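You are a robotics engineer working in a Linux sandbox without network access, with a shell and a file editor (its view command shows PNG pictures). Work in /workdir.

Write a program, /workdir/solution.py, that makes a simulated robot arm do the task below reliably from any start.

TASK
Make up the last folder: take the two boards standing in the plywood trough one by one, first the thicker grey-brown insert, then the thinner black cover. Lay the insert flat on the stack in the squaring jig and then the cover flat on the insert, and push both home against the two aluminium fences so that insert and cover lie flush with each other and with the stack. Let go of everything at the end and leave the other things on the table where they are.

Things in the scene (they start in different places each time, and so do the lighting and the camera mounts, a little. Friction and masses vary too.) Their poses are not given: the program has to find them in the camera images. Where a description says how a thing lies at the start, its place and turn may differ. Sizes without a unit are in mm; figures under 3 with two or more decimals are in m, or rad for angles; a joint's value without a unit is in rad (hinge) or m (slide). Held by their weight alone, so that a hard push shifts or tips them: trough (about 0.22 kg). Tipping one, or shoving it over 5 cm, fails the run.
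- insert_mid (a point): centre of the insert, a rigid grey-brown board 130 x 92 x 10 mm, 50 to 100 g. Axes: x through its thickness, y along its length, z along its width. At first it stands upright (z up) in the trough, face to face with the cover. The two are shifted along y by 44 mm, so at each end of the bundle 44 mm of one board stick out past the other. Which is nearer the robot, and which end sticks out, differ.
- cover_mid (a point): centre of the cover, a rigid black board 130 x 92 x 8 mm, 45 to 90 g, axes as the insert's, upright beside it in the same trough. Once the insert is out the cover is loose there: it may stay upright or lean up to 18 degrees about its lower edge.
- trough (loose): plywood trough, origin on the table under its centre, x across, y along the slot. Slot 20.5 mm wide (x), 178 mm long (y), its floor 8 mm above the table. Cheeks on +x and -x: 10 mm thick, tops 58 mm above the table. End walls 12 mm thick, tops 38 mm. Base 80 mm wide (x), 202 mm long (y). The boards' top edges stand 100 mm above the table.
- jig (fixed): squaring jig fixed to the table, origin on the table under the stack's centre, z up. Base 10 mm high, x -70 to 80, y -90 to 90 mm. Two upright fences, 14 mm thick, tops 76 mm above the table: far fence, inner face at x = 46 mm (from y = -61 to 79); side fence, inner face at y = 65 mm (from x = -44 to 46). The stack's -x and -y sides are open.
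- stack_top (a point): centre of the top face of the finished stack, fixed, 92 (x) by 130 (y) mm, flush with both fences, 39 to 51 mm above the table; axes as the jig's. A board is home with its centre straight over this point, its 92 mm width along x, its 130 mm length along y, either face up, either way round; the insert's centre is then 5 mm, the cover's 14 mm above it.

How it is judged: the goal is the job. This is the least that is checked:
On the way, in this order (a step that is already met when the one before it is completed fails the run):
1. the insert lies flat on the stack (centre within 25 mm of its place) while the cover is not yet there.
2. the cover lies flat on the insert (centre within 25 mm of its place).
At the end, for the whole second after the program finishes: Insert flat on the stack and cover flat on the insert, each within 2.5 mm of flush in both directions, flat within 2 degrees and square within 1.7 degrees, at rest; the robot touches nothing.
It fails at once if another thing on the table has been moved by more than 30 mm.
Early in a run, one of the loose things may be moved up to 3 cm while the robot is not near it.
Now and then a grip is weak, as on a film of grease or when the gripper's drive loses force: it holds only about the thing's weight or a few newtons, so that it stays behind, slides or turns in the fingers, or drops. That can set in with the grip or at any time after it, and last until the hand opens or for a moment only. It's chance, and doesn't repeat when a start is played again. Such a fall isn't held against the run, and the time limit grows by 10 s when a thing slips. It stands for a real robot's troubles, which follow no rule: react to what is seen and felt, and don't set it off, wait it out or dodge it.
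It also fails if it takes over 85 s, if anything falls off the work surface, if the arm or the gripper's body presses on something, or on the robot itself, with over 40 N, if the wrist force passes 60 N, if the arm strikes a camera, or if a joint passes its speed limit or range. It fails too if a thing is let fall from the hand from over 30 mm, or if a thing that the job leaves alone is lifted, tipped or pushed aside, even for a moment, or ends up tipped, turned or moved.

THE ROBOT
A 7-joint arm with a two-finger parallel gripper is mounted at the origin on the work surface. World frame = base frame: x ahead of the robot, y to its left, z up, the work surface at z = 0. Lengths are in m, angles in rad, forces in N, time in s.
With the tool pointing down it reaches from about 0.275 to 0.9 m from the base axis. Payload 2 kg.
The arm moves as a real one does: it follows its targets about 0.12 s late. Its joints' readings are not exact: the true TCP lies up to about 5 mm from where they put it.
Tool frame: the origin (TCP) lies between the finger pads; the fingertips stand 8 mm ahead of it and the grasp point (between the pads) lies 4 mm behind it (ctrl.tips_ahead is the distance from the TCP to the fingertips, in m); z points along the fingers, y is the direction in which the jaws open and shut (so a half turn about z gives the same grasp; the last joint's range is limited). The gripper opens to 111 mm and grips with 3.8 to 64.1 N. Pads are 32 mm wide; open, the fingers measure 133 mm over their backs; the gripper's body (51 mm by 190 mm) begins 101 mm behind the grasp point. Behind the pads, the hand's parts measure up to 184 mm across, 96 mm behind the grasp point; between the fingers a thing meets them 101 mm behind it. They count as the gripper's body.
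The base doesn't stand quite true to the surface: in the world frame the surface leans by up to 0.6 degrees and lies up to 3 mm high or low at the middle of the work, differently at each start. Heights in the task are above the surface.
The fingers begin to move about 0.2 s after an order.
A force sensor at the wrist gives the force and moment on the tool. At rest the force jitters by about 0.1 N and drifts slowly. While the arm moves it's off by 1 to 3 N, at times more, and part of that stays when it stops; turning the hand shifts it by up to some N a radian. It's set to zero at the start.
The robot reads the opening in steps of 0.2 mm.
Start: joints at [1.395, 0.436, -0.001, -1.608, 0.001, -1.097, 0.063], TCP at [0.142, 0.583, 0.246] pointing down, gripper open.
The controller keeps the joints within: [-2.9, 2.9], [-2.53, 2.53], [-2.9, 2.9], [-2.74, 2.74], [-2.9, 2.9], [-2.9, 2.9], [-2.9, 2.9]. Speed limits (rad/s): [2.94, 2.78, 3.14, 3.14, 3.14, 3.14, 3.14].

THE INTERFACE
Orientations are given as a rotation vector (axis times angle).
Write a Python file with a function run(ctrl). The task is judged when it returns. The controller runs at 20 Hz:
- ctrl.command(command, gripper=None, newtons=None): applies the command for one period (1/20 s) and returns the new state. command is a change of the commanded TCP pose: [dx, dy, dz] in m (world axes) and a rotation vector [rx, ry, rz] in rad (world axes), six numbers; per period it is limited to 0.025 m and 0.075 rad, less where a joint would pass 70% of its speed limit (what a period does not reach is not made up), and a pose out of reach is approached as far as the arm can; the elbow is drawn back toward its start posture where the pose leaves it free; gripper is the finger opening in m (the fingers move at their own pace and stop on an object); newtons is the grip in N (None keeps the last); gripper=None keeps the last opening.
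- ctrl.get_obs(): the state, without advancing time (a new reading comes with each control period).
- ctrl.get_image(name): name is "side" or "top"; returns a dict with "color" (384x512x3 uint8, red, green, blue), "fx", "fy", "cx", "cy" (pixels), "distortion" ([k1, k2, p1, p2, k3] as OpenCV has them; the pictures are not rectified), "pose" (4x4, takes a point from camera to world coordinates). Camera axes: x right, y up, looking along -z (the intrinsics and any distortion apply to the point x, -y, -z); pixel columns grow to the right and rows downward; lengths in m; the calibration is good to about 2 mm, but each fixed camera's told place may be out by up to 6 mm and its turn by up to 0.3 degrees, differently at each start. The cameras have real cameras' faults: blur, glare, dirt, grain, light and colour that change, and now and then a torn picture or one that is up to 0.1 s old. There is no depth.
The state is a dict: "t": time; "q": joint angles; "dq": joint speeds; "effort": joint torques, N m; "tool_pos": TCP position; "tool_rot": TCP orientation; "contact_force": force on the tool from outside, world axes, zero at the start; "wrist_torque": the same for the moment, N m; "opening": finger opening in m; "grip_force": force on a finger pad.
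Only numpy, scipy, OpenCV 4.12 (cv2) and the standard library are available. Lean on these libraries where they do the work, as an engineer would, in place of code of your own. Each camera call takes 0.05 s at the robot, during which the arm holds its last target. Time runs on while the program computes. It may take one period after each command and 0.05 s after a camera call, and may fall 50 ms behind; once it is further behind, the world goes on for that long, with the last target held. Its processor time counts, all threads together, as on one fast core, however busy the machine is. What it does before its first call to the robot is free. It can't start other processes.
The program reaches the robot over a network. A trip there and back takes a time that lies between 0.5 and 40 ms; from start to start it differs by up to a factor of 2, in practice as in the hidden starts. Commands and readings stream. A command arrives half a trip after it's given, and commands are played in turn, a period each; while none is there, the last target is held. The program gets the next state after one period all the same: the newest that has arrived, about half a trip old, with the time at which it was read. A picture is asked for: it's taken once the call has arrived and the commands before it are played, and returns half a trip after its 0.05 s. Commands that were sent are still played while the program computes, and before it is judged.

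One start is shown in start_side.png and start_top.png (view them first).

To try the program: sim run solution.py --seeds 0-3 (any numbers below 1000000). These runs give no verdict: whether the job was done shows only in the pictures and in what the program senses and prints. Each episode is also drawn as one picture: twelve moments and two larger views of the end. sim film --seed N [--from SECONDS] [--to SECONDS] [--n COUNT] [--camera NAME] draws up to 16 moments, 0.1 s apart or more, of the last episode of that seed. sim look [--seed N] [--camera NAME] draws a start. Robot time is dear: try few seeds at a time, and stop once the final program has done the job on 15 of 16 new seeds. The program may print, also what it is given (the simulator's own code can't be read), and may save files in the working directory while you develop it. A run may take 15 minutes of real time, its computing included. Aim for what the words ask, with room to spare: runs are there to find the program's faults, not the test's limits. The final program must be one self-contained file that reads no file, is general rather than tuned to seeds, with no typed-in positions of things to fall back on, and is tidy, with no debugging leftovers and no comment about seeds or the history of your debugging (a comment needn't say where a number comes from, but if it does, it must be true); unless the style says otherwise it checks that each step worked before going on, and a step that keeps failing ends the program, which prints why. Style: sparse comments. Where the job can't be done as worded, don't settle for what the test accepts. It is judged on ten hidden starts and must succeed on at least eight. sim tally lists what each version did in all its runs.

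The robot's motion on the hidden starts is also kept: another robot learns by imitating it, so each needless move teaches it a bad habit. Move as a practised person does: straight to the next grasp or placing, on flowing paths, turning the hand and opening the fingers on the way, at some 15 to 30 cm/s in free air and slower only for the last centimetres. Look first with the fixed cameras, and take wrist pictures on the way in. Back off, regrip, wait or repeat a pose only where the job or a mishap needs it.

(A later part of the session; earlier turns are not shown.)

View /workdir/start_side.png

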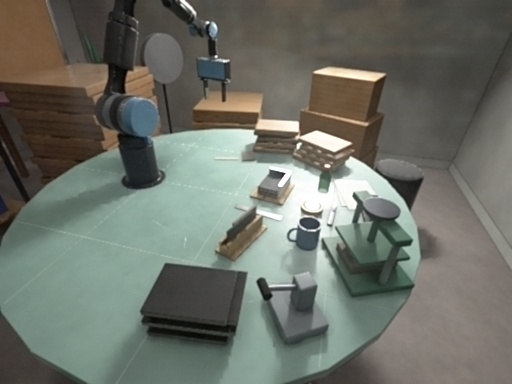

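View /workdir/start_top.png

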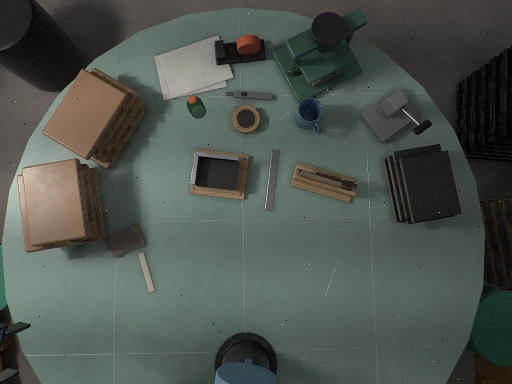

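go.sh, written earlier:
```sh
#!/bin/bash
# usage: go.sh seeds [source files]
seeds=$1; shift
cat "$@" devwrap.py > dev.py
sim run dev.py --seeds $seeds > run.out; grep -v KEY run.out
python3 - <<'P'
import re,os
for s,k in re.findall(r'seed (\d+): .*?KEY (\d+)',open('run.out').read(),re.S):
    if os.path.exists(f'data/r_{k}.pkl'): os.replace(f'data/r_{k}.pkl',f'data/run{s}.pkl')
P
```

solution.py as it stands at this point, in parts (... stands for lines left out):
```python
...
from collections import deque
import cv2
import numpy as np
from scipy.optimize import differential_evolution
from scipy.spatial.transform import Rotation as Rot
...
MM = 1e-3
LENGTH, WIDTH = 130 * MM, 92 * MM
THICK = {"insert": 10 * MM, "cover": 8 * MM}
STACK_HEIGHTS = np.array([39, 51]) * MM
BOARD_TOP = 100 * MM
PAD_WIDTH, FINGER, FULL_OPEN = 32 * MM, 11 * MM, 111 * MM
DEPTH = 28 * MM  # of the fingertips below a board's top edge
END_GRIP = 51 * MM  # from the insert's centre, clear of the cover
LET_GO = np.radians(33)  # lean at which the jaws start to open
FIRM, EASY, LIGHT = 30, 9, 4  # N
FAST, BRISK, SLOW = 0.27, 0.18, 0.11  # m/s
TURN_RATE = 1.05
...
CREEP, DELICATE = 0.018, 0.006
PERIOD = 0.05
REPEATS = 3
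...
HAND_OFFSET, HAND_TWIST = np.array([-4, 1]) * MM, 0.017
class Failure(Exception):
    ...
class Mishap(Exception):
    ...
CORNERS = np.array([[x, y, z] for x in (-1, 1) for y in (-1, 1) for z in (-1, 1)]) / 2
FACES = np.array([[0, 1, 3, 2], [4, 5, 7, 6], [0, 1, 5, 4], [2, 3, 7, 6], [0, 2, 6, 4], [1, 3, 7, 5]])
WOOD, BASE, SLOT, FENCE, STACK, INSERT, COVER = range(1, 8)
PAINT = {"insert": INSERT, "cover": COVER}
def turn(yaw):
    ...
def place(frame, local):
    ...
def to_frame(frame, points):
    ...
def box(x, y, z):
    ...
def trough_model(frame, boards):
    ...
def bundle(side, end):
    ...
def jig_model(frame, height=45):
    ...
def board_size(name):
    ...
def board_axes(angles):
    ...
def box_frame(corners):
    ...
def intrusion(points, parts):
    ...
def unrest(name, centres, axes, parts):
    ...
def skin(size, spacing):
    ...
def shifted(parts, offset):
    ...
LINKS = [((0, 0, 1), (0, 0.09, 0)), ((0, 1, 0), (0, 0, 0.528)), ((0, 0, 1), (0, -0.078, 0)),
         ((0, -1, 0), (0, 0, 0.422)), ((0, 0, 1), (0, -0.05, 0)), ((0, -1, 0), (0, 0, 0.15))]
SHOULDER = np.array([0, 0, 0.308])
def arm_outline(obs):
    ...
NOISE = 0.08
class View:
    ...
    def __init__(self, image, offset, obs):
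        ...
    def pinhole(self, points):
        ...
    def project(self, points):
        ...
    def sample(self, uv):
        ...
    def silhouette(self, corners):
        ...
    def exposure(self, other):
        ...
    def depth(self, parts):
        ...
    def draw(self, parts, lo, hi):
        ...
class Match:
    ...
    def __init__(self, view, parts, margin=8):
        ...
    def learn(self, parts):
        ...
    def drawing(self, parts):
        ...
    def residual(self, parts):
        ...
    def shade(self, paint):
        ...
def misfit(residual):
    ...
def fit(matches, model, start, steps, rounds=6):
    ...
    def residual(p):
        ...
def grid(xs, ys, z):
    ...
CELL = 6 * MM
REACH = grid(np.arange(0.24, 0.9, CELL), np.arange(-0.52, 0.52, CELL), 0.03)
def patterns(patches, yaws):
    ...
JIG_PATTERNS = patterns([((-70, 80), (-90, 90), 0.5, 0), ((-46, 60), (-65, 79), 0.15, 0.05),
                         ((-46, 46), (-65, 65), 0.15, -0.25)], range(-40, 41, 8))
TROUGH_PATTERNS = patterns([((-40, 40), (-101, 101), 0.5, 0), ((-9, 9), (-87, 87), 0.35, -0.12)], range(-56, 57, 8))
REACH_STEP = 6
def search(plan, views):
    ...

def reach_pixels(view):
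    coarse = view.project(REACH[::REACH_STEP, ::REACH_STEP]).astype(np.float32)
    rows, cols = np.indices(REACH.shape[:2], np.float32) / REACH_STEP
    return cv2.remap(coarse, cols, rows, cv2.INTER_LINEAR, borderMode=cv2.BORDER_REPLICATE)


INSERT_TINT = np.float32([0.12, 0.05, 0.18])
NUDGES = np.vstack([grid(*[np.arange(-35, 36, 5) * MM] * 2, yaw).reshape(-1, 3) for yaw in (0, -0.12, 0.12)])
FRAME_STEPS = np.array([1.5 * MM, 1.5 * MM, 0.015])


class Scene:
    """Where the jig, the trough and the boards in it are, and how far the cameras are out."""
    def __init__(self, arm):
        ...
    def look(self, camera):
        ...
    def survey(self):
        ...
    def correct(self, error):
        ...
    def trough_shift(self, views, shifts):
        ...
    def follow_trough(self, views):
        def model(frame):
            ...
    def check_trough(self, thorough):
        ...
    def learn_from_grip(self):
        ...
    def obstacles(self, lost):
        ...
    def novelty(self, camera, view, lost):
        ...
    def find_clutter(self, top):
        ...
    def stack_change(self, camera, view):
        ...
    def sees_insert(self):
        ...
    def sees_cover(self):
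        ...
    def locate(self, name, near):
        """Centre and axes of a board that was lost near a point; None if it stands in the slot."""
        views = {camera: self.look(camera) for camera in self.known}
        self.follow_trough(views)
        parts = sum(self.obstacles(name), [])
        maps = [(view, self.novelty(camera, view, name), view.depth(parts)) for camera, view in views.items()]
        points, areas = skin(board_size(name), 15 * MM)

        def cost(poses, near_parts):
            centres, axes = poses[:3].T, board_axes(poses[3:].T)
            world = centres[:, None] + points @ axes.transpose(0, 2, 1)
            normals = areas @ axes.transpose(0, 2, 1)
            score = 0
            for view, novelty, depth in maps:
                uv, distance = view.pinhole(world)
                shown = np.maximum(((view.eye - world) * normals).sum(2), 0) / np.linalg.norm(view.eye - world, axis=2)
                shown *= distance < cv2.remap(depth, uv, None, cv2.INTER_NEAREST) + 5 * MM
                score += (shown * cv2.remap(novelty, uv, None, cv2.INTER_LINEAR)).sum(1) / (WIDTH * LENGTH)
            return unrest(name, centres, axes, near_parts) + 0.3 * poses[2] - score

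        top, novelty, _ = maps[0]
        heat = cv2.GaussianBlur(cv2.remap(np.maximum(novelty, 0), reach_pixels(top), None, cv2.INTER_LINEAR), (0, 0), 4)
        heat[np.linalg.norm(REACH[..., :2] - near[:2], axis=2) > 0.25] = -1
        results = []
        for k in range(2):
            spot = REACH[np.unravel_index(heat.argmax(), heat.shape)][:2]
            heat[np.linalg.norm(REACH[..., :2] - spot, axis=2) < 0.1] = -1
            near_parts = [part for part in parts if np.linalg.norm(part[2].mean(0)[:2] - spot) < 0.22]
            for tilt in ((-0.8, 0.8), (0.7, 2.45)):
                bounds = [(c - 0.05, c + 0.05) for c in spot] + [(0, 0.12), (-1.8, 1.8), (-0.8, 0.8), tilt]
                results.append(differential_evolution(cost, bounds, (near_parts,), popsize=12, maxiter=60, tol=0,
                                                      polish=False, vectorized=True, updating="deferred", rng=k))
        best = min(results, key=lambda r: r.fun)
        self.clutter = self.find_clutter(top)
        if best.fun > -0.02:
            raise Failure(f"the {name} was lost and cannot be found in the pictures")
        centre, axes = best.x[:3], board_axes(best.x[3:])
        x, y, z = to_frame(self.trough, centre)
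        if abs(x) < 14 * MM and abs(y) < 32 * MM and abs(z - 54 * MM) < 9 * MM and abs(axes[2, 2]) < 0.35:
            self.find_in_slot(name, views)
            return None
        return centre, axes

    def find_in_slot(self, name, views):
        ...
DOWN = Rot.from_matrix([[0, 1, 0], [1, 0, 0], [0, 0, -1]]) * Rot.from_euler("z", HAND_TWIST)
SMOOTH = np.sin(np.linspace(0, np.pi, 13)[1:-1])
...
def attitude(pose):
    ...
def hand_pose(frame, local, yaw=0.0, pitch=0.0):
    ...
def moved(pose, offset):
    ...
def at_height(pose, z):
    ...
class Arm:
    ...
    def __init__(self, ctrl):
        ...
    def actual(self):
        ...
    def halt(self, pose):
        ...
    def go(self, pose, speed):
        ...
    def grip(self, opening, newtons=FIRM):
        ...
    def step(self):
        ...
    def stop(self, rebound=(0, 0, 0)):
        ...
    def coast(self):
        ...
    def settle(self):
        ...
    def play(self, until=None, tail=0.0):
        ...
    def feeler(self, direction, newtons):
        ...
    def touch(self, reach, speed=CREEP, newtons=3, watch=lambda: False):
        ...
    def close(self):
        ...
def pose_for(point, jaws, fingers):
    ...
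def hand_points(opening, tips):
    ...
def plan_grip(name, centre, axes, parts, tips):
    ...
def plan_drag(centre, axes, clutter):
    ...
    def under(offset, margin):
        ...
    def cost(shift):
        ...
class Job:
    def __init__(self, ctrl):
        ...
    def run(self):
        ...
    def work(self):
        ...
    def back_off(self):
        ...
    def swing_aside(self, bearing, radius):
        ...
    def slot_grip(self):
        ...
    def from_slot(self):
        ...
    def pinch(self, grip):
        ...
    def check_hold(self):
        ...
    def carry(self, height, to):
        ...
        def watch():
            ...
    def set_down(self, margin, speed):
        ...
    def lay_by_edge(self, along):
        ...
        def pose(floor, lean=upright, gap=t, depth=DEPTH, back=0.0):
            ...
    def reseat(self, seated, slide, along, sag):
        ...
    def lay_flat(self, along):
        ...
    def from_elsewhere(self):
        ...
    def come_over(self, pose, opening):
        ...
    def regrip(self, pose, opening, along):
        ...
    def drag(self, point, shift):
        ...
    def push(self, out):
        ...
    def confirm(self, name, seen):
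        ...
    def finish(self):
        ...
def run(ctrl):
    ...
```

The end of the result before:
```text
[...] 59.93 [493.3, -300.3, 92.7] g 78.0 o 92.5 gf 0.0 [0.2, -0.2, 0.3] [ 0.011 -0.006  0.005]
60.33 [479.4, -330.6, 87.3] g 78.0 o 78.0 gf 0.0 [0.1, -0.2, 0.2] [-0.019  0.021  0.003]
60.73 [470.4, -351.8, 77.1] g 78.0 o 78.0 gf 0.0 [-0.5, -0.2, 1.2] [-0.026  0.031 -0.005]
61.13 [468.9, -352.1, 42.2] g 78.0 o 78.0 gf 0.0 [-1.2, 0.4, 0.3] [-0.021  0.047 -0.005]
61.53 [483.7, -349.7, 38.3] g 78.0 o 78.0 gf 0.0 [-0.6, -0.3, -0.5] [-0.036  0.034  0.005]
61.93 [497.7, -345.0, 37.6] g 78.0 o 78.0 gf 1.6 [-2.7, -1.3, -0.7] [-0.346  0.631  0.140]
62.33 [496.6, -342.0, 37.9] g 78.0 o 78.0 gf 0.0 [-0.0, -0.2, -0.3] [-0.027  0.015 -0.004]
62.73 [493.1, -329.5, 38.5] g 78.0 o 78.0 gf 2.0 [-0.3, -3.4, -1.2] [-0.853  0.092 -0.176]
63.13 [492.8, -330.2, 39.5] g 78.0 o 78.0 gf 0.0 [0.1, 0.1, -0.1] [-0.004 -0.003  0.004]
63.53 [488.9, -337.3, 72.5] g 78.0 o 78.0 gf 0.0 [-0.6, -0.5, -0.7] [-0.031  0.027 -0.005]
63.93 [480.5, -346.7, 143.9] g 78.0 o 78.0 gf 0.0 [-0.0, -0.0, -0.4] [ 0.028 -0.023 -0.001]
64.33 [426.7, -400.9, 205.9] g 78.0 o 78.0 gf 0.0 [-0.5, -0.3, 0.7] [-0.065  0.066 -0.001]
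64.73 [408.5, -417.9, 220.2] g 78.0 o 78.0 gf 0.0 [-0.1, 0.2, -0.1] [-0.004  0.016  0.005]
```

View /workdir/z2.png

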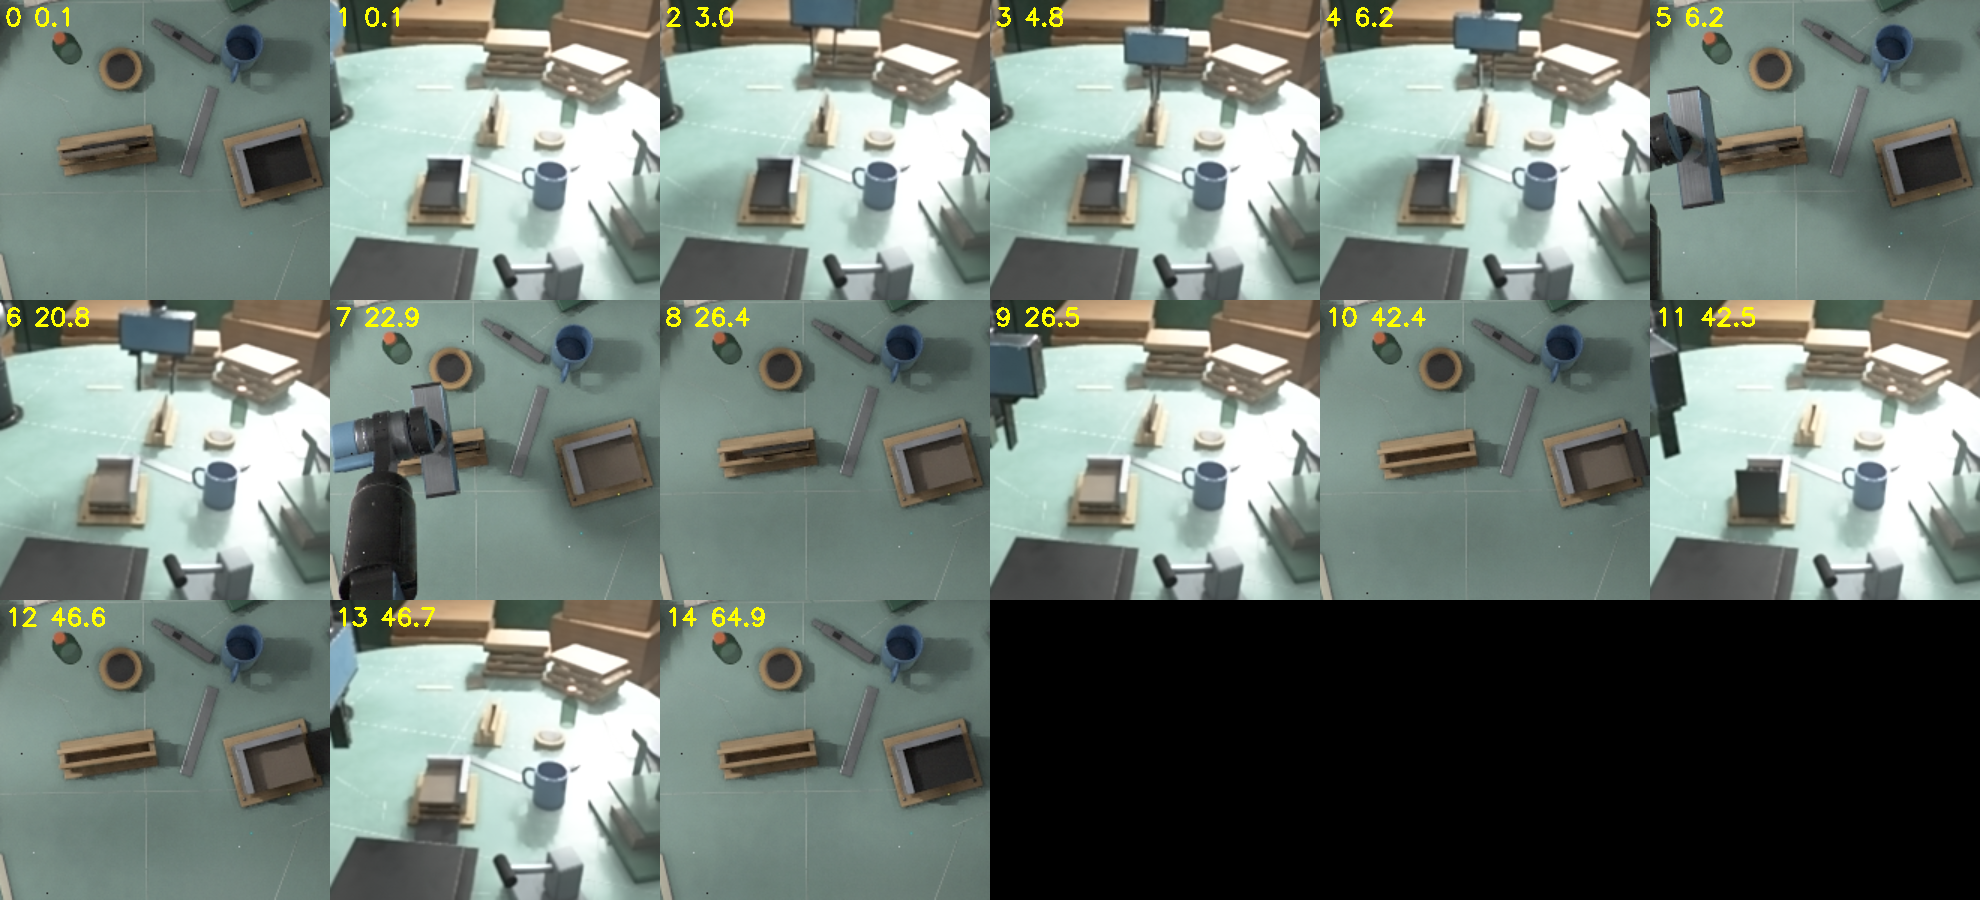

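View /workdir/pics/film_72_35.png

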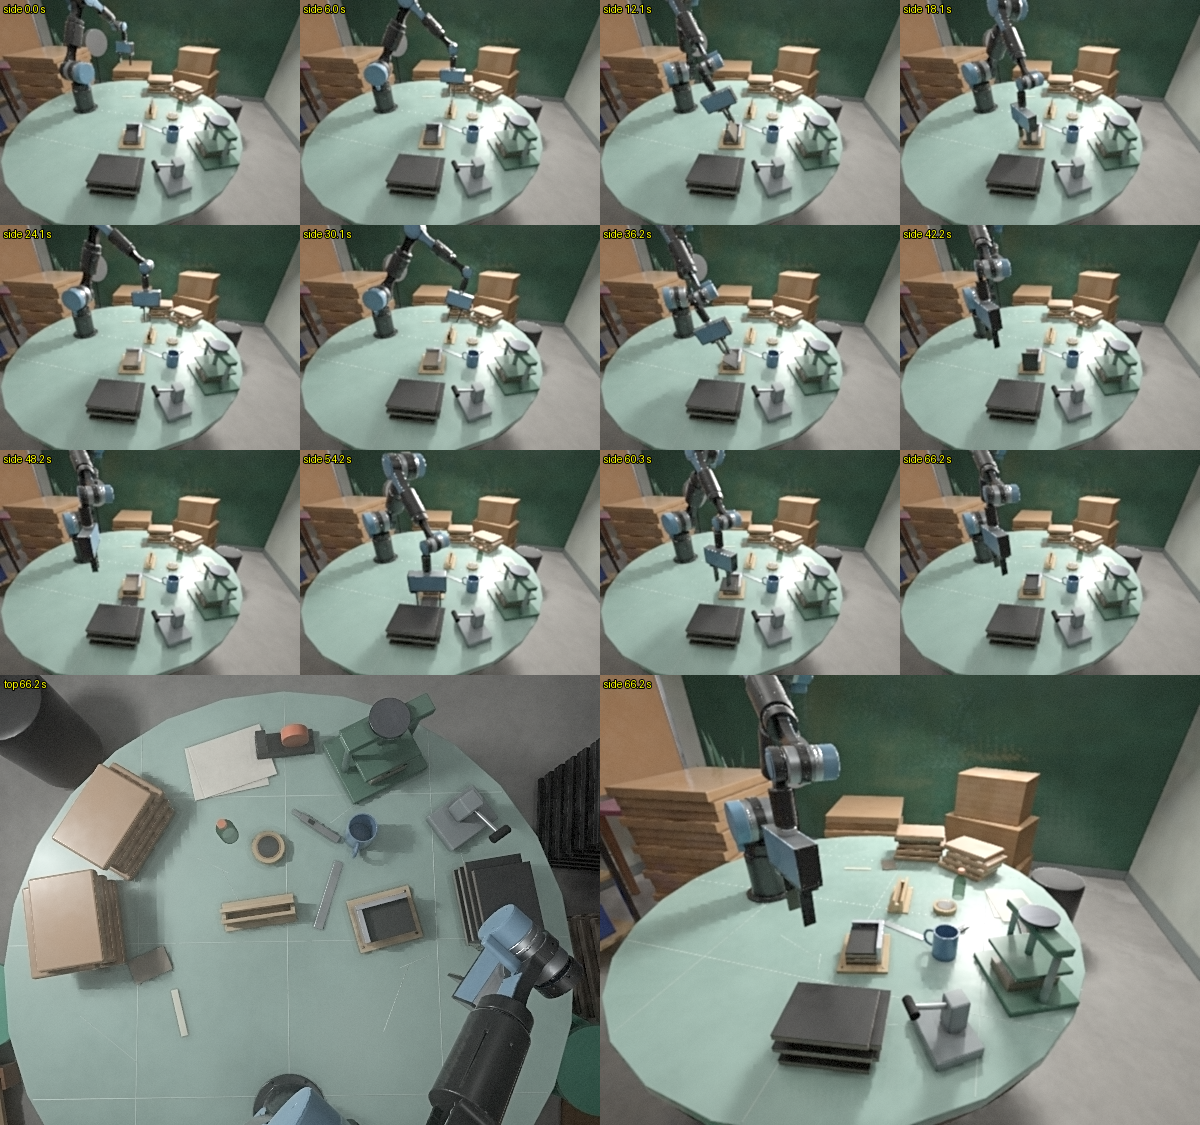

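```bash
cd /workdir && cat t4.py; cat drops.py | head -30; python3 - <<'E'
import pickle
for n in (35,36):
    log,ims=pickle.load(open(f'/workdir/data/run{n}.pkl','rb'))
    print([(k,m,round(o['t'],1)) for k,(m,i,o) in enumerate(ims)])
import glob
for f in sorted(glob.glob('/workdir/data/*drop*.pkl')):
    d=pickle.load(open(f,'rb')); print(f,[(k,m,round(o['t'],1)) for k,(m,i,o) in enumerate(d[1])])
E
```

```text
from solution import *
from offl import *
import time,sys
out=[];blank=sys.argv[1]=='b'
for s in sys.argv[2:]:
    name='cover' if s.startswith('c') else 'insert'
    log,ims=pickle.load(open(f'data/{s}.pkl','rb'))
    for k in range(2,len(ims)-1):
        if not(ims[k][0]=='top' and ims[k+1][0]=='side' and ims[k][2]['tool_pos'][2]>.21 and ims[k+1][2]['t']-ims[k][2]['t']<.3): continue
        f=Fake(ims[:2]);sc=Scene(Arm(f))
        if name=='cover':
            f.ims=[[e for e in ims[2:] if e[0]=='top' and e[2]['opening']<.009][0]];sc.sees_insert();sc.boards.pop('insert')
        f.ims=[ims[k],('side',ims[1][1],ims[k+1][2]) if blank else ims[k+1]]
        near=[o for o in log if o['grip_force']>1 and o['t']<ims[k][2]['t']][-1]['tool_pos']
        t=time.process_time();r=sc.locate(name,near)
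        if r is None: continue
        c,A=r;pl=plan_grip(name,c,A,sum(sc.obstacles(name),[]),.008)
        print(s,'%.2f s'%(time.process_time()-t),(pl[0].round(2),pl[1:]) if pl else plan_drag(c,A,sc.clutter).round(3))
        row=[]
        for (v,nov,dep),im in zip(sc.debug,ims[k:k+2]):
            uv=v.project(c+(CORNERS*board_size(name))@A.T);m=uv.mean(0).astype(int)
            lo=m-50;crop=np.s_[lo[1]:lo[1]+100,lo[0]:lo[0]+100]
            o=cv2.resize(im[1]['color'][crop][...,::-1],None,fx=2,fy=2,interpolation=cv2.INTER_CUBIC)
            for F in FACES: cv2.polylines(o,[(((uv[F]-lo+.5)*2-.5)*16).astype(np.int32)],True,(0,0,255),1,cv2.LINE_AA,4)
            row+=[o]
        cv2.putText(row[0],s,(5,20),0,.7,(0,255,255),2);out.append(cv2.hconcat(row))
while len(out)%4: out.append(out[0]*0)
cv2.imwrite('z.png',cv2.vconcat([cv2.hconcat(out[i:i+4]) for i in range(0,len(out),4)]))
import pickle,cv2,numpy as np,sys
out=[]
for s in sys.argv[1:]:
    log,ims=pickle.load(open(f'data/run{s}.pkl','rb'))
    t=[i for n,i,o in ims if n=='top'][-1];sd=[i for n,i,o in ims if n=='side'][-1]
    o=cv2.hconcat([cv2.resize(t['color'][120:260,130:380,::-1],None,fx=2,fy=2,interpolation=cv2.INTER_CUBIC),cv2.resize(sd['color'][140:280,170:340,::-1],None,fx=2,fy=2,interpolation=cv2.INTER_CUBIC)])
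    cv2.putText(o,s,(5,20),0,.7,(0,255,255),2);out.append(o)
if len(out)%2: out.append(out[0]*0)
cv2.imwrite('z.png',cv2.vconcat([cv2.hconcat(out[i:i+2]) for i in range(0,len(out),2)]))
[(0, 'top', 0.1), (1, 'side', 0.1), (2, 'side', 3.0), (3, 'side', 4.8), (4, 'side', 6.2), (5, 'top', 6.2), (6, 'side', 20.8), (7, 'top', 22.9), (8, 'top', 26.4), (9, 'side', 26.5), (10, 'top', 42.4), (11, 'side', 42.5), (12, 'top', 46.6), (13, 'side', 46.7), (14, 'top', 64.9)]
[(0, 'top', 0.1), (1, 'side', 0.1), (2, 'side', 4.3), (3, 'side', 6.2), (4, 'top', 9.0), (5, 'side', 9.1), (6, 'side', 12.1), (7, 'side', 26.3), (8, 'top', 28.4), (9, 'side', 29.7), (10, 'top', 29.8), (11, 'top', 43.1)]
/workdir/data/cdrop26.pkl [(0, 'top', 0.1), (1, 'side', 0.1), (2, 'side', 4.0), (3, 'side', 5.8), (4, 'side', 17.9), (5, 'top', 18.0), (6, 'top', 20.1), (7, 'top', 23.7), (8, 'side', 23.8), (9, 'top', 42.7)]
/workdir/data/cdrop28.pkl [(0, 'top', 0.1), (1, 'side', 0.1), (2, 'side', 2.9), (3, 'side', 4.9), (4, 'side', 16.1), (5, 'top', 18.1), (6, 'top', 21.7), (7, 'side', 21.7), (8, 'top', 32.8), (9, 'side', 32.8), (10, 'top', 44.5), (11, 'side', 44.6), (12, 'top', 61.5)]
/workdir/data/cdrop29.pkl [(0, 'top', 0.1), (1, 'side', 0.1), (2, 'side', 4.7), (3, 'side', 6.5), (4, 'side', 18.8), (5, 'top', 20.9), (6, 'top', 25.5), (7, 'side', 25.6), (8, 'top', 33.3)]
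/workdir/data/drop13.pkl [(0, 'top', 0.1), (1, 'side', 0.1), (2, 'side', 2.9), (3, 'top', 7.3), (4, 'side', 7.3)]
/workdir/data/drop14.pkl [(0, 'top', 0.1), (1, 'side', 0.1), (2, 'side', 3.0), (3, 'top', 9.4), (4, 'side', 9.4)]
/workdir/data/drop15.pkl [(0, 'top', 0.1), (1, 'side', 0.1), (2, 'side', 3.1), (3, 'top', 9.0), (4, 'side', 9.1)]
/workdir/data/drop16.pkl [(0, 'top', 0.1), (1, 'side', 0.1), (2, 'side', 2.7), (3, 'top', 8.6), (4, 'side', 8.7)]
/workdir/data/drop17.pkl [(0, 'top', 0.1), (1, 'side', 0.1), (2, 'side', 4.8), (3, 'top', 5.2), (4, 'side', 5.3), (5, 'top', 12.0), (6, 'side', 12.1)]
/workdir/data/drop18.pkl [(0, 'top', 0.1), (1, 'side', 0.1), (2, 'side', 4.3), (3, 'top', 8.6), (4, 'side', 8.6)]
/workdir/data/drop19.pkl [(0, 'top', 0.1), (1, 'side', 0.1), (2, 'side', 3.9), (3, 'top', 10.1), (4, 'side', 10.2)]
/workdir/data/drop21.pkl [(0, 'top', 0.1), (1, 'side', 0.1), (2, 'side', 3.9), (3, 'top', 10.4), (4, 'side', 10.5)]
/workdir/data/drop21b.pkl [(0, 'top', 0.1), (1, 'side', 0.1), (2, 'side', 4.1), (3, 'side', 5.8), (4, 'top', 10.2), (5, 'side', 10.2), (6, 'top', 17.2), (7, 'side', 17.2), (8, 'top', 24.0), (9, 'side', 24.0), (10, 'top', 30.6), (11, 'side', 30.7), (12, 'top', 37.2), (13, 'side', 37.2), (14, 'top', 44.7), (15, 'side', 44.8)]
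```

```bash
cd /workdir && cp data/run35.pkl data/cdrop35.pkl && cp data/run36.pkl data/drop36.pkl && cat offl.py && cat > t7.py <<'E'
import re,sys,pickle,time
src=open('solution.py').read()
src=src.replace("        self.clutter = self.find_clutter(top)\n","        self.clutter = self.find_clutter(top)\n        self.dbg=(cost,parts,best,views,maps)\n")
exec(src)
class Fake:
    tips_ahead=.008
    def __init__(s,ims): s.ims=list(ims); s.o=ims[0][2]
    def get_image(s,n):
        m,i,s.o=s.ims.pop(0); assert m==n; return i
    def get_obs(s): return s.o
np.set_printoptions(precision=3,suppress=True,linewidth=170)
out=[]
for s in sys.argv[1:]:
    name='cover' if s.startswith('c') else 'insert'
    log,ims=pickle.load(open(f'data/{s}.pkl','rb'))
    for k in range(2,len(ims)-1):
        if not(ims[k][0]=='top' and ims[k+1][0]=='side' and ims[k][2]['tool_pos'][2]>.21 and ims[k+1][2]['t']-ims[k][2]['t']<.3): continue
        f=Fake(ims[:2]);sc=Scene(Arm(f))
        if name=='cover':
            f.ims=[[e for e in ims[2:] if e[0]=='top' and e[2]['opening']<.009][0]];sc.sees_insert();sc.boards.pop('insert')
        f.ims=[ims[k],ims[k+1]]
        near=[o for o in log if o['grip_force']>1 and o['t']<ims[k][2]['t']][-1]['tool_pos']
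        b0=dict(sc.boards)
        try: r=sc.locate(name,near)
        except Failure as e: r='fail'
        cost,parts,best,views,maps=sc.dbg
        P=np.array([[*place(sc.trough,[x,y,.054]),sc.trough[2],0,np.pi/2+l] for x in (-.005,0,.005) for y in np.arange(-24,25,4)*MM for l in (-.25,-.12,0,.12,.25)]).T
        cs=cost(P,parts);j=cs.argmin()
        ms=[Match(v,trough_model(sc.trough,sc.first_boards)) for v in views.values()]
        opts=[{**b0,name:(sc.first_boards[name][0],y)} for y in np.arange(-24,25,3)*MM]+[{n:v for n,v in b0.items() if n!=name}]
        mf=np.array([fit(ms,lambda _:trough_model(sc.trough,b),[],[],0)[1] for b in opts])
        print(s,k,'slot' if r is None else '    ','best %.3f'%best.fun,to_frame(sc.trough,best.x[:3]),best.x[3:],'inslot %.3f'%cs[j],to_frame(sc.trough,P[:3,j]),'y0 %.3f'%sc.first_boards[name][1],'ren y',-24+3*mf[:-1].argmin(),'ratio %.2f'%(mf[:-1].min()/mf[-1]))
        if s in('cdrop35','drop36'):
            out.append(np.hstack([cv2.resize(np.clip(128+nov*200,0,255).astype(np.uint8),None,fx=1.5,fy=1.5) for v,nov,d in maps]))
cv2.imwrite('z.png',np.vstack(out[:1]+out[-1:]))
E
python3 t7.py cdrop35 drop36 cdrop26 cdrop28 cdrop29 drop13 drop14 drop15 drop16 drop17 drop18 drop19 drop21
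```

```text
import pickle,numpy as np
Q0=np.array([1.395,0.436,-0.001,-1.608,0.001,-1.097,0.063])
OBS=dict(t=0,q=Q0,tool_pos=np.array([.142,.583,.246]),tool_rot=np.array([2.471,1.94,0]),opening=.111,contact_force=np.zeros(3),grip_force=0)
class Fake:
    tips_ahead=.008
    def __init__(s,ims): s.ims=list(ims); s.obs=OBS
    def get_obs(s): return s.obs
    def get_image(s,n):
        for k,e in enumerate(s.ims):
            if e[0]==n:
                s.ims.pop(k); s.obs=e[2] if len(e)>2 else OBS; return e[1]
cdrop35 8      best -0.111 [ 0.009 -0.014  0.057] [ 0.13  -0.02   1.938] inslot -0.094 [0.005 0.    0.054] y0 -0.022 ren y -21 ratio 0.96
cdrop35 10      best -0.184 [-0.07  -0.4    0.078] [ 0.341  0.782 -0.236] inslot -0.101 [ 0.005 -0.     0.054] y0 -0.022 ren y -24 ratio 1.06
cdrop35 12      best -0.547 [-0.059 -0.488  0.013] [ 0.247  0.003 -0.002] inslot -0.108 [ 0.005 -0.004  0.054] y0 -0.022 ren y -24 ratio 1.05
drop36 4 slot best -0.063 [-0.004  0.021  0.054] [-0.197  0.018  1.555] inslot -0.060 [-0.005  0.024  0.054] y0 0.022 ren y 24 ratio 0.86
cdrop26 7      best -0.563 [0.099 0.108 0.004] [0.737 0.001 0.018] inslot -0.046 [0.005 0.008 0.054] y0 0.022 ren y -18 ratio 0.98
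cdrop28 6      best -0.401 [ 0.094 -0.079  0.011] [-0.436 -0.05  -0.109] inslot -0.085 [0.005 0.    0.054] y0 -0.022 ren y 9 ratio 1.01
cdrop28 8      best -0.460 [ 0.089 -0.036  0.009] [-0.468 -0.006 -0.127] inslot 0.004 [0.005 0.024 0.054] y0 -0.022 ren y 12 ratio 1.05
cdrop28 10      best -0.516 [ 0.12  -0.004  0.008] [-0.817 -0.027 -0.083] inslot -0.020 [0.005 0.008 0.054] y0 -0.022 ren y 12 ratio 1.03
cdrop29 6      best -0.464 [-0.188  0.348  0.052] [-0.05  -0.001  0.001] inslot 0.012 [-0.005  0.008  0.054] y0 0.022 ren y 18 ratio 1.05
drop13 3 slot best -0.050 [-0.004  0.006  0.061] [-0.046  0.097  1.555] inslot -0.037 [-0.005  0.004  0.054] y0 0.022 ren y 21 ratio 0.93
drop14 3      best -0.750 [-0.105 -0.056  0.004] [-1.359  0.003  0.004] inslot 0.011 [-0.005  0.016  0.054] y0 0.022 ren y -15 ratio 1.01
drop15 3      best -0.773 [-0.103 -0.239  0.005] [-1.494  0.001 -0.014] inslot -0.005 [0.005 0.016 0.054] y0 -0.022 ren y 18 ratio 1.02
drop16 3      best -0.055 [0.021 0.025 0.07 ] [0.111 0.038 1.327] inslot -0.010 [-0.005 -0.008  0.054] y0 0.022 ren y -24 ratio 0.96
drop17 5      best -0.097 [0.028 0.221 0.045] [ 0.016 -0.006  1.552] inslot -0.005 [ 0.005 -0.024  0.054] y0 -0.022 ren y -18 ratio 1.04
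drop18 3 slot best -0.114 [ 0.003 -0.013  0.054] [-0.329 -0.01   1.569] inslot -0.089 [ 0.005 -0.02   0.054] y0 -0.022 ren y -21 ratio 0.84
drop19 3      best -0.426 [-0.213  0.201  0.055] [-0.308  0.069 -0.1  ] inslot 0.064 [-0.005  0.012  0.054] y0 0.022 ren y -6 ratio 0.99
drop21 3      best -0.669 [-0.183  0.32   0.004] [-0.237  0.001 -0.001] inslot 0.043 [-0.005  0.024  0.054] y0 0.022 ren y -9 ratio 0.99
```

```bash
cd /workdir && python3 - <<'E'
s=open('solution.py').read()
def rep(a,b,n=1):
    global s
    assert s.count(a)==n,(a,s.count(a))
    s=s.replace(a,b)
rep('''        if best.fun > -0.02:
            raise Failure(f"the {name} was lost and cannot be found in the pictures")
        centre, axes = best.x[:3], board_axes(best.x[3:])
        x, y, z = to_frame(self.trough, centre)
        if abs(x) < 14 * MM and abs(y) < 32 * MM and abs(z - 54 * MM) < 9 * MM and abs(axes[2, 2]) < 0.35:
            self.find_in_slot(name, views)
            return None
        return centre, axes
''','''        # Little of a board shows in the slot, so that place gets the benefit of the doubt.
        standing = [[*place(self.trough, np.array([x, y, 54]) * MM), self.trough[2], 0, np.pi / 2 + lean]
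                    for x in (-5, 0, 5) for y in range(-24, 25, 4) for lean in np.linspace(-0.25, 0.25, 5)]
        if cost(np.transpose(standing), parts).min() < best.fun + 0.035:
            self.find_in_slot(name, views)
            return None
        if best.fun > -0.02:
            raise Failure(f"the {name} was lost and cannot be found in the pictures")
        return best.x[:3], board_axes(best.x[3:])
''')
open('solution.py','w').write(s)
E
python3 t7.py cdrop35 drop36 cdrop28 drop13 drop16 drop17 drop18 | cut -c1-100; ./go.sh 35 "[(2,-1,0.06)]"
```

```text
cdrop35 8 slot best -0.111 [ 0.009 -0.014  0.057] [ 0.13  -0.02   1.938] inslot -0.094 [0.005 0.    
cdrop35 10      best -0.184 [-0.07  -0.4    0.078] [ 0.341  0.782 -0.236] inslot -0.101 [ 0.005 -0. 
cdrop35 12      best -0.547 [-0.059 -0.488  0.013] [ 0.247  0.003 -0.002] inslot -0.108 [ 0.005 -0.0
drop36 4 slot best -0.063 [-0.004  0.021  0.054] [-0.197  0.018  1.555] inslot -0.060 [-0.005  0.024
cdrop28 6      best -0.401 [ 0.094 -0.079  0.011] [-0.436 -0.05  -0.109] inslot -0.085 [0.005 0.    
cdrop28 8      best -0.460 [ 0.089 -0.036  0.009] [-0.468 -0.006 -0.127] inslot 0.004 [0.005 0.024 0
cdrop28 10      best -0.516 [ 0.12  -0.004  0.008] [-0.817 -0.027 -0.083] inslot -0.020 [0.005 0.008
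drop13 3 slot best -0.050 [-0.004  0.006  0.061] [-0.046  0.097  1.555] inslot -0.037 [-0.005  0.004
drop16 3      best -0.055 [0.021 0.025 0.07 ] [0.111 0.038 1.327] inslot -0.010 [-0.005 -0.008  0.05
drop17 5      best -0.097 [0.028 0.221 0.045] [ 0.016 -0.006  1.552] inslot -0.005 [ 0.005 -0.024  0
drop18 3 slot best -0.114 [ 0.003 -0.013  0.054] [-0.329 -0.01   1.569] inslot -0.089 [ 0.005 -0.02 
seed 35: ran (40.33 s, 1.39 s of it while the program computed)
  peaks (forces smoothed over 0.04 s; joint_speed as a share of its limit): {'wrist_N': 7.9, 'joint_speed': 0.47}
  printed:
    cover: it slipped out of the fingers
    Insert and cover are home.
seed 35 drawn, picture: /workdir/pics/film_74_35.png
1 run
```

```bash
cd /workdir && python3 - <<'E'
import ast,re
s=open('solution.py').read()
t=ast.parse(s)
names=set()
for n in ast.walk(t):
    if isinstance(n,(ast.FunctionDef,ast.ClassDef)): names.add(n.name)
    if isinstance(n,ast.Name) and isinstance(n.ctx,ast.Store): names.add(n.id)
    if isinstance(n,ast.Attribute) and isinstance(n.ctx,ast.Store): names.add(n.attr)
    if isinstance(n,ast.arg): names.add(n.arg)
print([n for n in names if len(re.findall(r'\b'+n+r'\b',s))<2])
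for f in ast.walk(t):
    if isinstance(f,ast.FunctionDef):
        st={n.id for n in ast.walk(f) if isinstance(n,ast.Name) and isinstance(n.ctx,ast.Store)}|{a.arg for a in f.args.args}
        ld={n.id for n in ast.walk(f) if isinstance(n,ast.Name) and isinstance(n.ctx,ast.Load)}
        if st-ld-{'_'}: print(f.name,st-ld-{'_'})
print(max(map(len,s.splitlines())))
E
grep -n "#" solution.py | grep -v "# ----"; sed -n 405,470p solution.py; sed -n 715,800p solution.py
```

```text
[]
find_clutter {'self'}
120
23:DEPTH = 28 * MM  # of the fingertips below a board's top edge
24:END_GRIP = 51 * MM  # from the insert's centre, clear of the cover
25:LET_GO = np.radians(33)  # lean at which the jaws start to open
26:FIRM, EASY, LIGHT = 30, 9, 4  # N
27:FAST, BRISK, SLOW = 0.27, 0.18, 0.11  # m/s
29:# A rigid touch from above gives about 2.5 N for each mm/s, so it takes the slower of these.
34:# Mean offset of the true hand from its readings, measured against the trough and the jig.
151:# Joint axis and following link, fitted to the arm's joint and tool readings.
323:# The values are how wood-coloured and how bright a patch is compared with the table.
394:        # The cameras are about equally trustworthy, so their disagreement is shared out.
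466:        # From the side, glare can make a board look like the table, so only local contrast counts.
532:        # Little of a board shows in the slot, so that place gets the benefit of the doubt.
604:        # The controller drops what exceeds its limits for a period, so stay under them.
694:                # The table stops the fingertips, so only what stands on it is in the way.
726:        # Upper bounds on the height of the stack without and with the board in hand.
847:        # Close to the base, a steeper pitch would take the wrist through its singularity.
858:        # Held off centre, a board can swing down in the fingers, so it is carried higher.
874:        # The board pivots on its foot, first about the far fingertip, then resting on the near pad.
1009:        # One finger at a time: both together can wedge a skew board.
        for camera, view in self.known.items():
            self.offset[camera] += error
            view.eye += error

    def trough_shift(self, views, shifts):
        """The shift of the trough that best matches its first pictures, and how much better than none."""
        local = np.random.default_rng(0).uniform([-48, -110, 0], [48, 110, 60], (400, 3)) * MM
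        shifts, cost = np.vstack([np.zeros(3), shifts]), 0
        for camera, view in views.items():
            known, uv = self.known[camera], view.project(place(self.trough, local))
            before, was_free = known.sample(known.project(place(self.first_trough, local))[None])
            flow = [(view.project(place(self.trough + step, local)) - uv) / MM for step in np.eye(3) * MM]
            now, free = view.sample(uv + np.tensordot(shifts, flow, 1))
            weight, change = was_free * free, now - before
            change -= (weight[:, None] @ change) / (weight.sum(1)[:, None, None] + 1)
            cost += (misfit(change) * weight + 0.5 * (1 - weight)).mean(1)
        best = cost.argmin()
        return shifts[best], cost[0] - cost[best]

    def follow_trough(self, views):
        def model(frame):
            return trough_model(frame, self.boards)

        starts = np.unique([self.trough, self.trough + self.trough_shift(views, NUDGES)[0]], axis=0)
        matches = [Match(view, model(starts[0]) + model(starts[-1])) for view in views.values()]
        self.trough = min((fit(matches, model, start, FRAME_STEPS, 4) for start in starts), key=lambda f: f[1])[0]

    def check_trough(self, thorough):
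        """Find the trough anew if it seems to have moved; true if that was done."""
        side = self.look("side")
        anew = thorough or self.trough_shift({"side": side}, NUDGES)[1] > 0.03
        if anew:
            self.follow_trough({"side": side, "top": self.look("top")})
        return anew

    def learn_from_grip(self):
        """Closing the jaws draws the trough to where it was thought to be; that shows the cameras' error."""
        across = np.arange(-15, 16)[:, None] * MM * turn(self.trough[2])[:, 0]
        shift, gain = self.trough_shift({"side": self.look("side")}, across)
        if gain > 0.03:
            self.correct(-shift)
            self.trough += shift

    def obstacles(self, lost):
        standing = {name: xy for name, xy in self.boards.items() if name != lost}
        return trough_model(self.trough, standing), jig_model(self.jig, STACK_HEIGHTS[0] / MM + 10 * (lost == "cover"))

    def novelty(self, camera, view, lost):
        """Positive where a pixel is unlike the scene without the lost board, negative where it is like it."""
        known, trough = self.known[camera], self.obstacles(lost)[0]
        expected = known.feat + view.exposure(known)
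        first = trough_model(self.first_trough, self.first_boards)
        match, earlier = Match(view, trough + first), Match(known, trough + first)
        earlier.learn(first)
        earlier.palette[1:, :3] += view.exposure(known)
        earlier.back += view.exposure(known)
        redrawn = cv2.dilate(view.draw(trough + first, match.lo, match.hi)[2::4, 2::4], np.ones((3, 3))) > 0
        expected[match.crop][redrawn] = earlier.drawing(trough)[redrawn]
        change = cv2.GaussianBlur(view.feat - expected, (0, 0), 0.8)
        change[..., 2] *= np.where(change[..., 2] < 0, 0.6, 1)
        novelty = 1 - np.exp(-(change ** 2).sum(2) / 0.13 ** 2)
        # From the side, glare can make a board look like the table, so only local contrast counts.
        usual = 0.35 if camera == "top" else 0.1 + cv2.GaussianBlur(novelty, (0, 0), 12)
        return (novelty - usual) * view.free * known.free

    def find_clutter(self, top):
    return min((turn(k * np.pi / 12)[:, 0] * length for k in range(24) for length in (0.03, 0.05, 0.075)), key=cost)


# ---------------------------------------------------------------- the job

class Job:
    def __init__(self, ctrl):
        self.arm, self.tips = Arm(ctrl), ctrl.tips_ahead
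        self.scene = Scene(self.arm)
        self.name = "insert"
        self.in_slot, self.slot_tries = True, 0
        # Upper bounds on the height of the stack without and with the board in hand.
        self.floor = self.top = STACK_HEIGHTS[1]
        self.doubt = np.array([6, 9]) * MM
        self.pushed, self.seen_home = set(), set()
        self.lost_at = None

    def run(self):
        mishaps = []
        while True:
            try:
                if mishaps:
                    self.back_off()
                    if mishaps.count(mishaps[-1]) > REPEATS or len(mishaps) > 2 * REPEATS + 2:
                        self.arm.settle()
                        raise Failure(f"it keeps going wrong ({mishaps[-1]})")
                return self.work()
            except Mishap as mishap:
                mishaps.append(f"{self.name}: {mishap}")
                print(mishaps[-1])
                self.slot_tries += 1
                self.in_slot &= self.slot_tries < 3

    def work(self):
        while True:
            self.push(self.from_slot() if self.in_slot else self.from_elsewhere())
            if self.name == "cover":
                return self.finish()
            self.scene.boards.pop("insert", None)
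            self.name, self.floor, self.in_slot, self.slot_tries = "cover", self.top, True, 0

    def back_off(self):
        arm = self.arm
        arm.coast()
        self.lost_at = place(self.scene.jig, [0, 0, 0]) if self.name in self.pushed else arm.obs["tool_pos"]
        if arm.wanted == 0:
            arm.grip(np.clip(arm.obs["opening"] + 12 * MM, 30 * MM, FULL_OPEN), LIGHT)
            arm.play(tail=0.3 if arm.obs["grip_force"] > 0.1 or self.in_slot else 0)
        if not self.in_slot:
            arm.go(at_height(arm.goal, max(arm.goal[2], 0.2)), BRISK)

    def swing_aside(self, bearing, radius):
        self.arm.go(np.r_[turn(bearing)[:2, 0] * radius, 0.22, self.arm.goal[3], 0, 0], FAST)
        self.arm.settle()

    def slot_grip(self):
        boards = self.scene.boards
        x, y = boards[self.name]
        along = np.sign(y - boards["cover"][1]) * END_GRIP
        local = [x if along else 0, y + along, BOARD_TOP - DEPTH + self.tips]
        return hand_pose(self.scene.trough, local), along

    def from_slot(self):
        arm, scene, name = self.arm, self.scene, self.name
        grip, along = self.slot_grip()
        far = np.linalg.norm((grip - arm.goal)[:2]) > 20 * MM
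        if far:
            arm.go(at_height(grip, max(0.17, arm.goal[2] - 0.05)), FAST)
            arm.play(tail=-0.8)
        arm.grip(54 * MM if along else 80 * MM)
        if far:
            arm.go(at_height(grip, 0.155), BRISK)
        arm.play(tail=0.1 if far else 0.35)
        if scene.check_trough(thorough=not far):
            self.doubt = np.minimum(self.doubt + 3 * MM, 9 * MM)
        aimed, grip = grip, self.slot_grip()[0]
        if np.linalg.norm((grip - aimed)[:2]) > 6 * MM:
            arm.go(at_height(grip, max(arm.goal[2], 0.135)), SLOW)
        size = self.pinch(grip)
        if along and abs(size - THICK["cover"]) < 0.9 * MM:
            scene.boards = {board: (x, -y) for board, (x, y) in scene.boards.items()}
            scene.first_boards = dict(scene.boards)
        elif along and size > THICK[name] + 5 * MM:
            scene.boards[name] = np.add(scene.boards[name], [0, np.sign(along) * 8 * MM])
        if abs(size - THICK[name]) > 0.9 * MM:
            raise Mishap(f"the jaws closed to {size / MM:.0f} mm")
```

```bash
cd /workdir && python3 - <<'E'
s=open('solution.py').read()
def rep(a,b,n=1):
    global s
    assert s.count(a)==n,(a,s.count(a))
    s=s.replace(a,b)
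rep('''    def find_clutter(self, top):
        """Points of the table that something covers."""
        colour = top.sample(reach_pixels(top))[0][..., :2]
        return REACH[np.linalg.norm(colour - np.median(colour, (0, 1)), axis=2) > 0.09]

''','')
rep('''INSERT_TINT = np.float32''','''def find_clutter(top):
    """Points of the table that something covers."""
    colour = top.sample(reach_pixels(top))[0][..., :2]
    return REACH[np.linalg.norm(colour - np.median(colour, (0, 1)), axis=2) > 0.09]


INSERT_TINT = np.float32''')
rep('self.find_clutter(top)','find_clutter(top)')
rep('# Upper bounds on the height of the stack without and with the board in hand.',"# The stack's height, erring high, before and after the present board is laid.")
open('solution.py','w').write(s)
E
sed -i 's/self.clutter = self.find_clutter/self.clutter = find_clutter/g' t7.py; python3 t7.py cdrop28 | cut -c1-80; md5sum solution.py; sim run solution.py --seeds 100-103
```

```text
cdrop28 6      best -0.401 [ 0.094 -0.079  0.011] [-0.436 -0.05  -0.109] inslot 
cdrop28 8      best -0.460 [ 0.089 -0.036  0.009] [-0.468 -0.006 -0.127] inslot 
cdrop28 10      best -0.516 [ 0.12  -0.004  0.008] [-0.817 -0.027 -0.083] inslot
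d210566b413e6be4ab90b573b060e3cd  solution.py
seed 100: ran (31.77 s, 0.36 s of it while the program computed)
  peaks (forces smoothed over 0.04 s; joint_speed as a share of its limit): {'wrist_N': 10.07, 'joint_speed': 0.47}
  printed:
    Insert and cover are home.
seed 101: ran (31.56 s, 0.38 s of it while the program computed)
  peaks (forces smoothed over 0.04 s; joint_speed as a share of its limit): {'wrist_N': 9.3, 'joint_speed': 0.38}
  printed:
    Insert and cover are home.
seed 102: ran (32.57 s, 0.23 s of it while the program computed)
  peaks (forces smoothed over 0.04 s; joint_speed as a share of its limit): {'wrist_N': 9.04, 'joint_speed': 0.3}
  printed:
    Insert and cover are home.
seed 103: ran (32.62 s, 0.43 s of it while the program computed)
  peaks (forces smoothed over 0.04 s; joint_speed as a share of its limit): {'wrist_N': 14.45, 'joint_speed': 0.42}
  printed:
    cover: the grip is weak
    Insert and cover are home.
seed 100 drawn, picture: /workdir/pics/film_78_100.png
seed 101 drawn, picture: /workdir/pics/film_78_101.png
seed 102 drawn, picture: /workdir/pics/film_78_102.png
seed 103 drawn, picture: /workdir/pics/film_78_103.png
4 run
Traceback (most recent call last):
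  File "/workdir/t7.py", line 35, in <module>
    cv2.imwrite('z.png',np.vstack(out[:1]+out[-1:]))
                        ~~~~~~~~~^^^^^^^^^^^^^^^^^^
ValueError: need at least one array to concatenate
```

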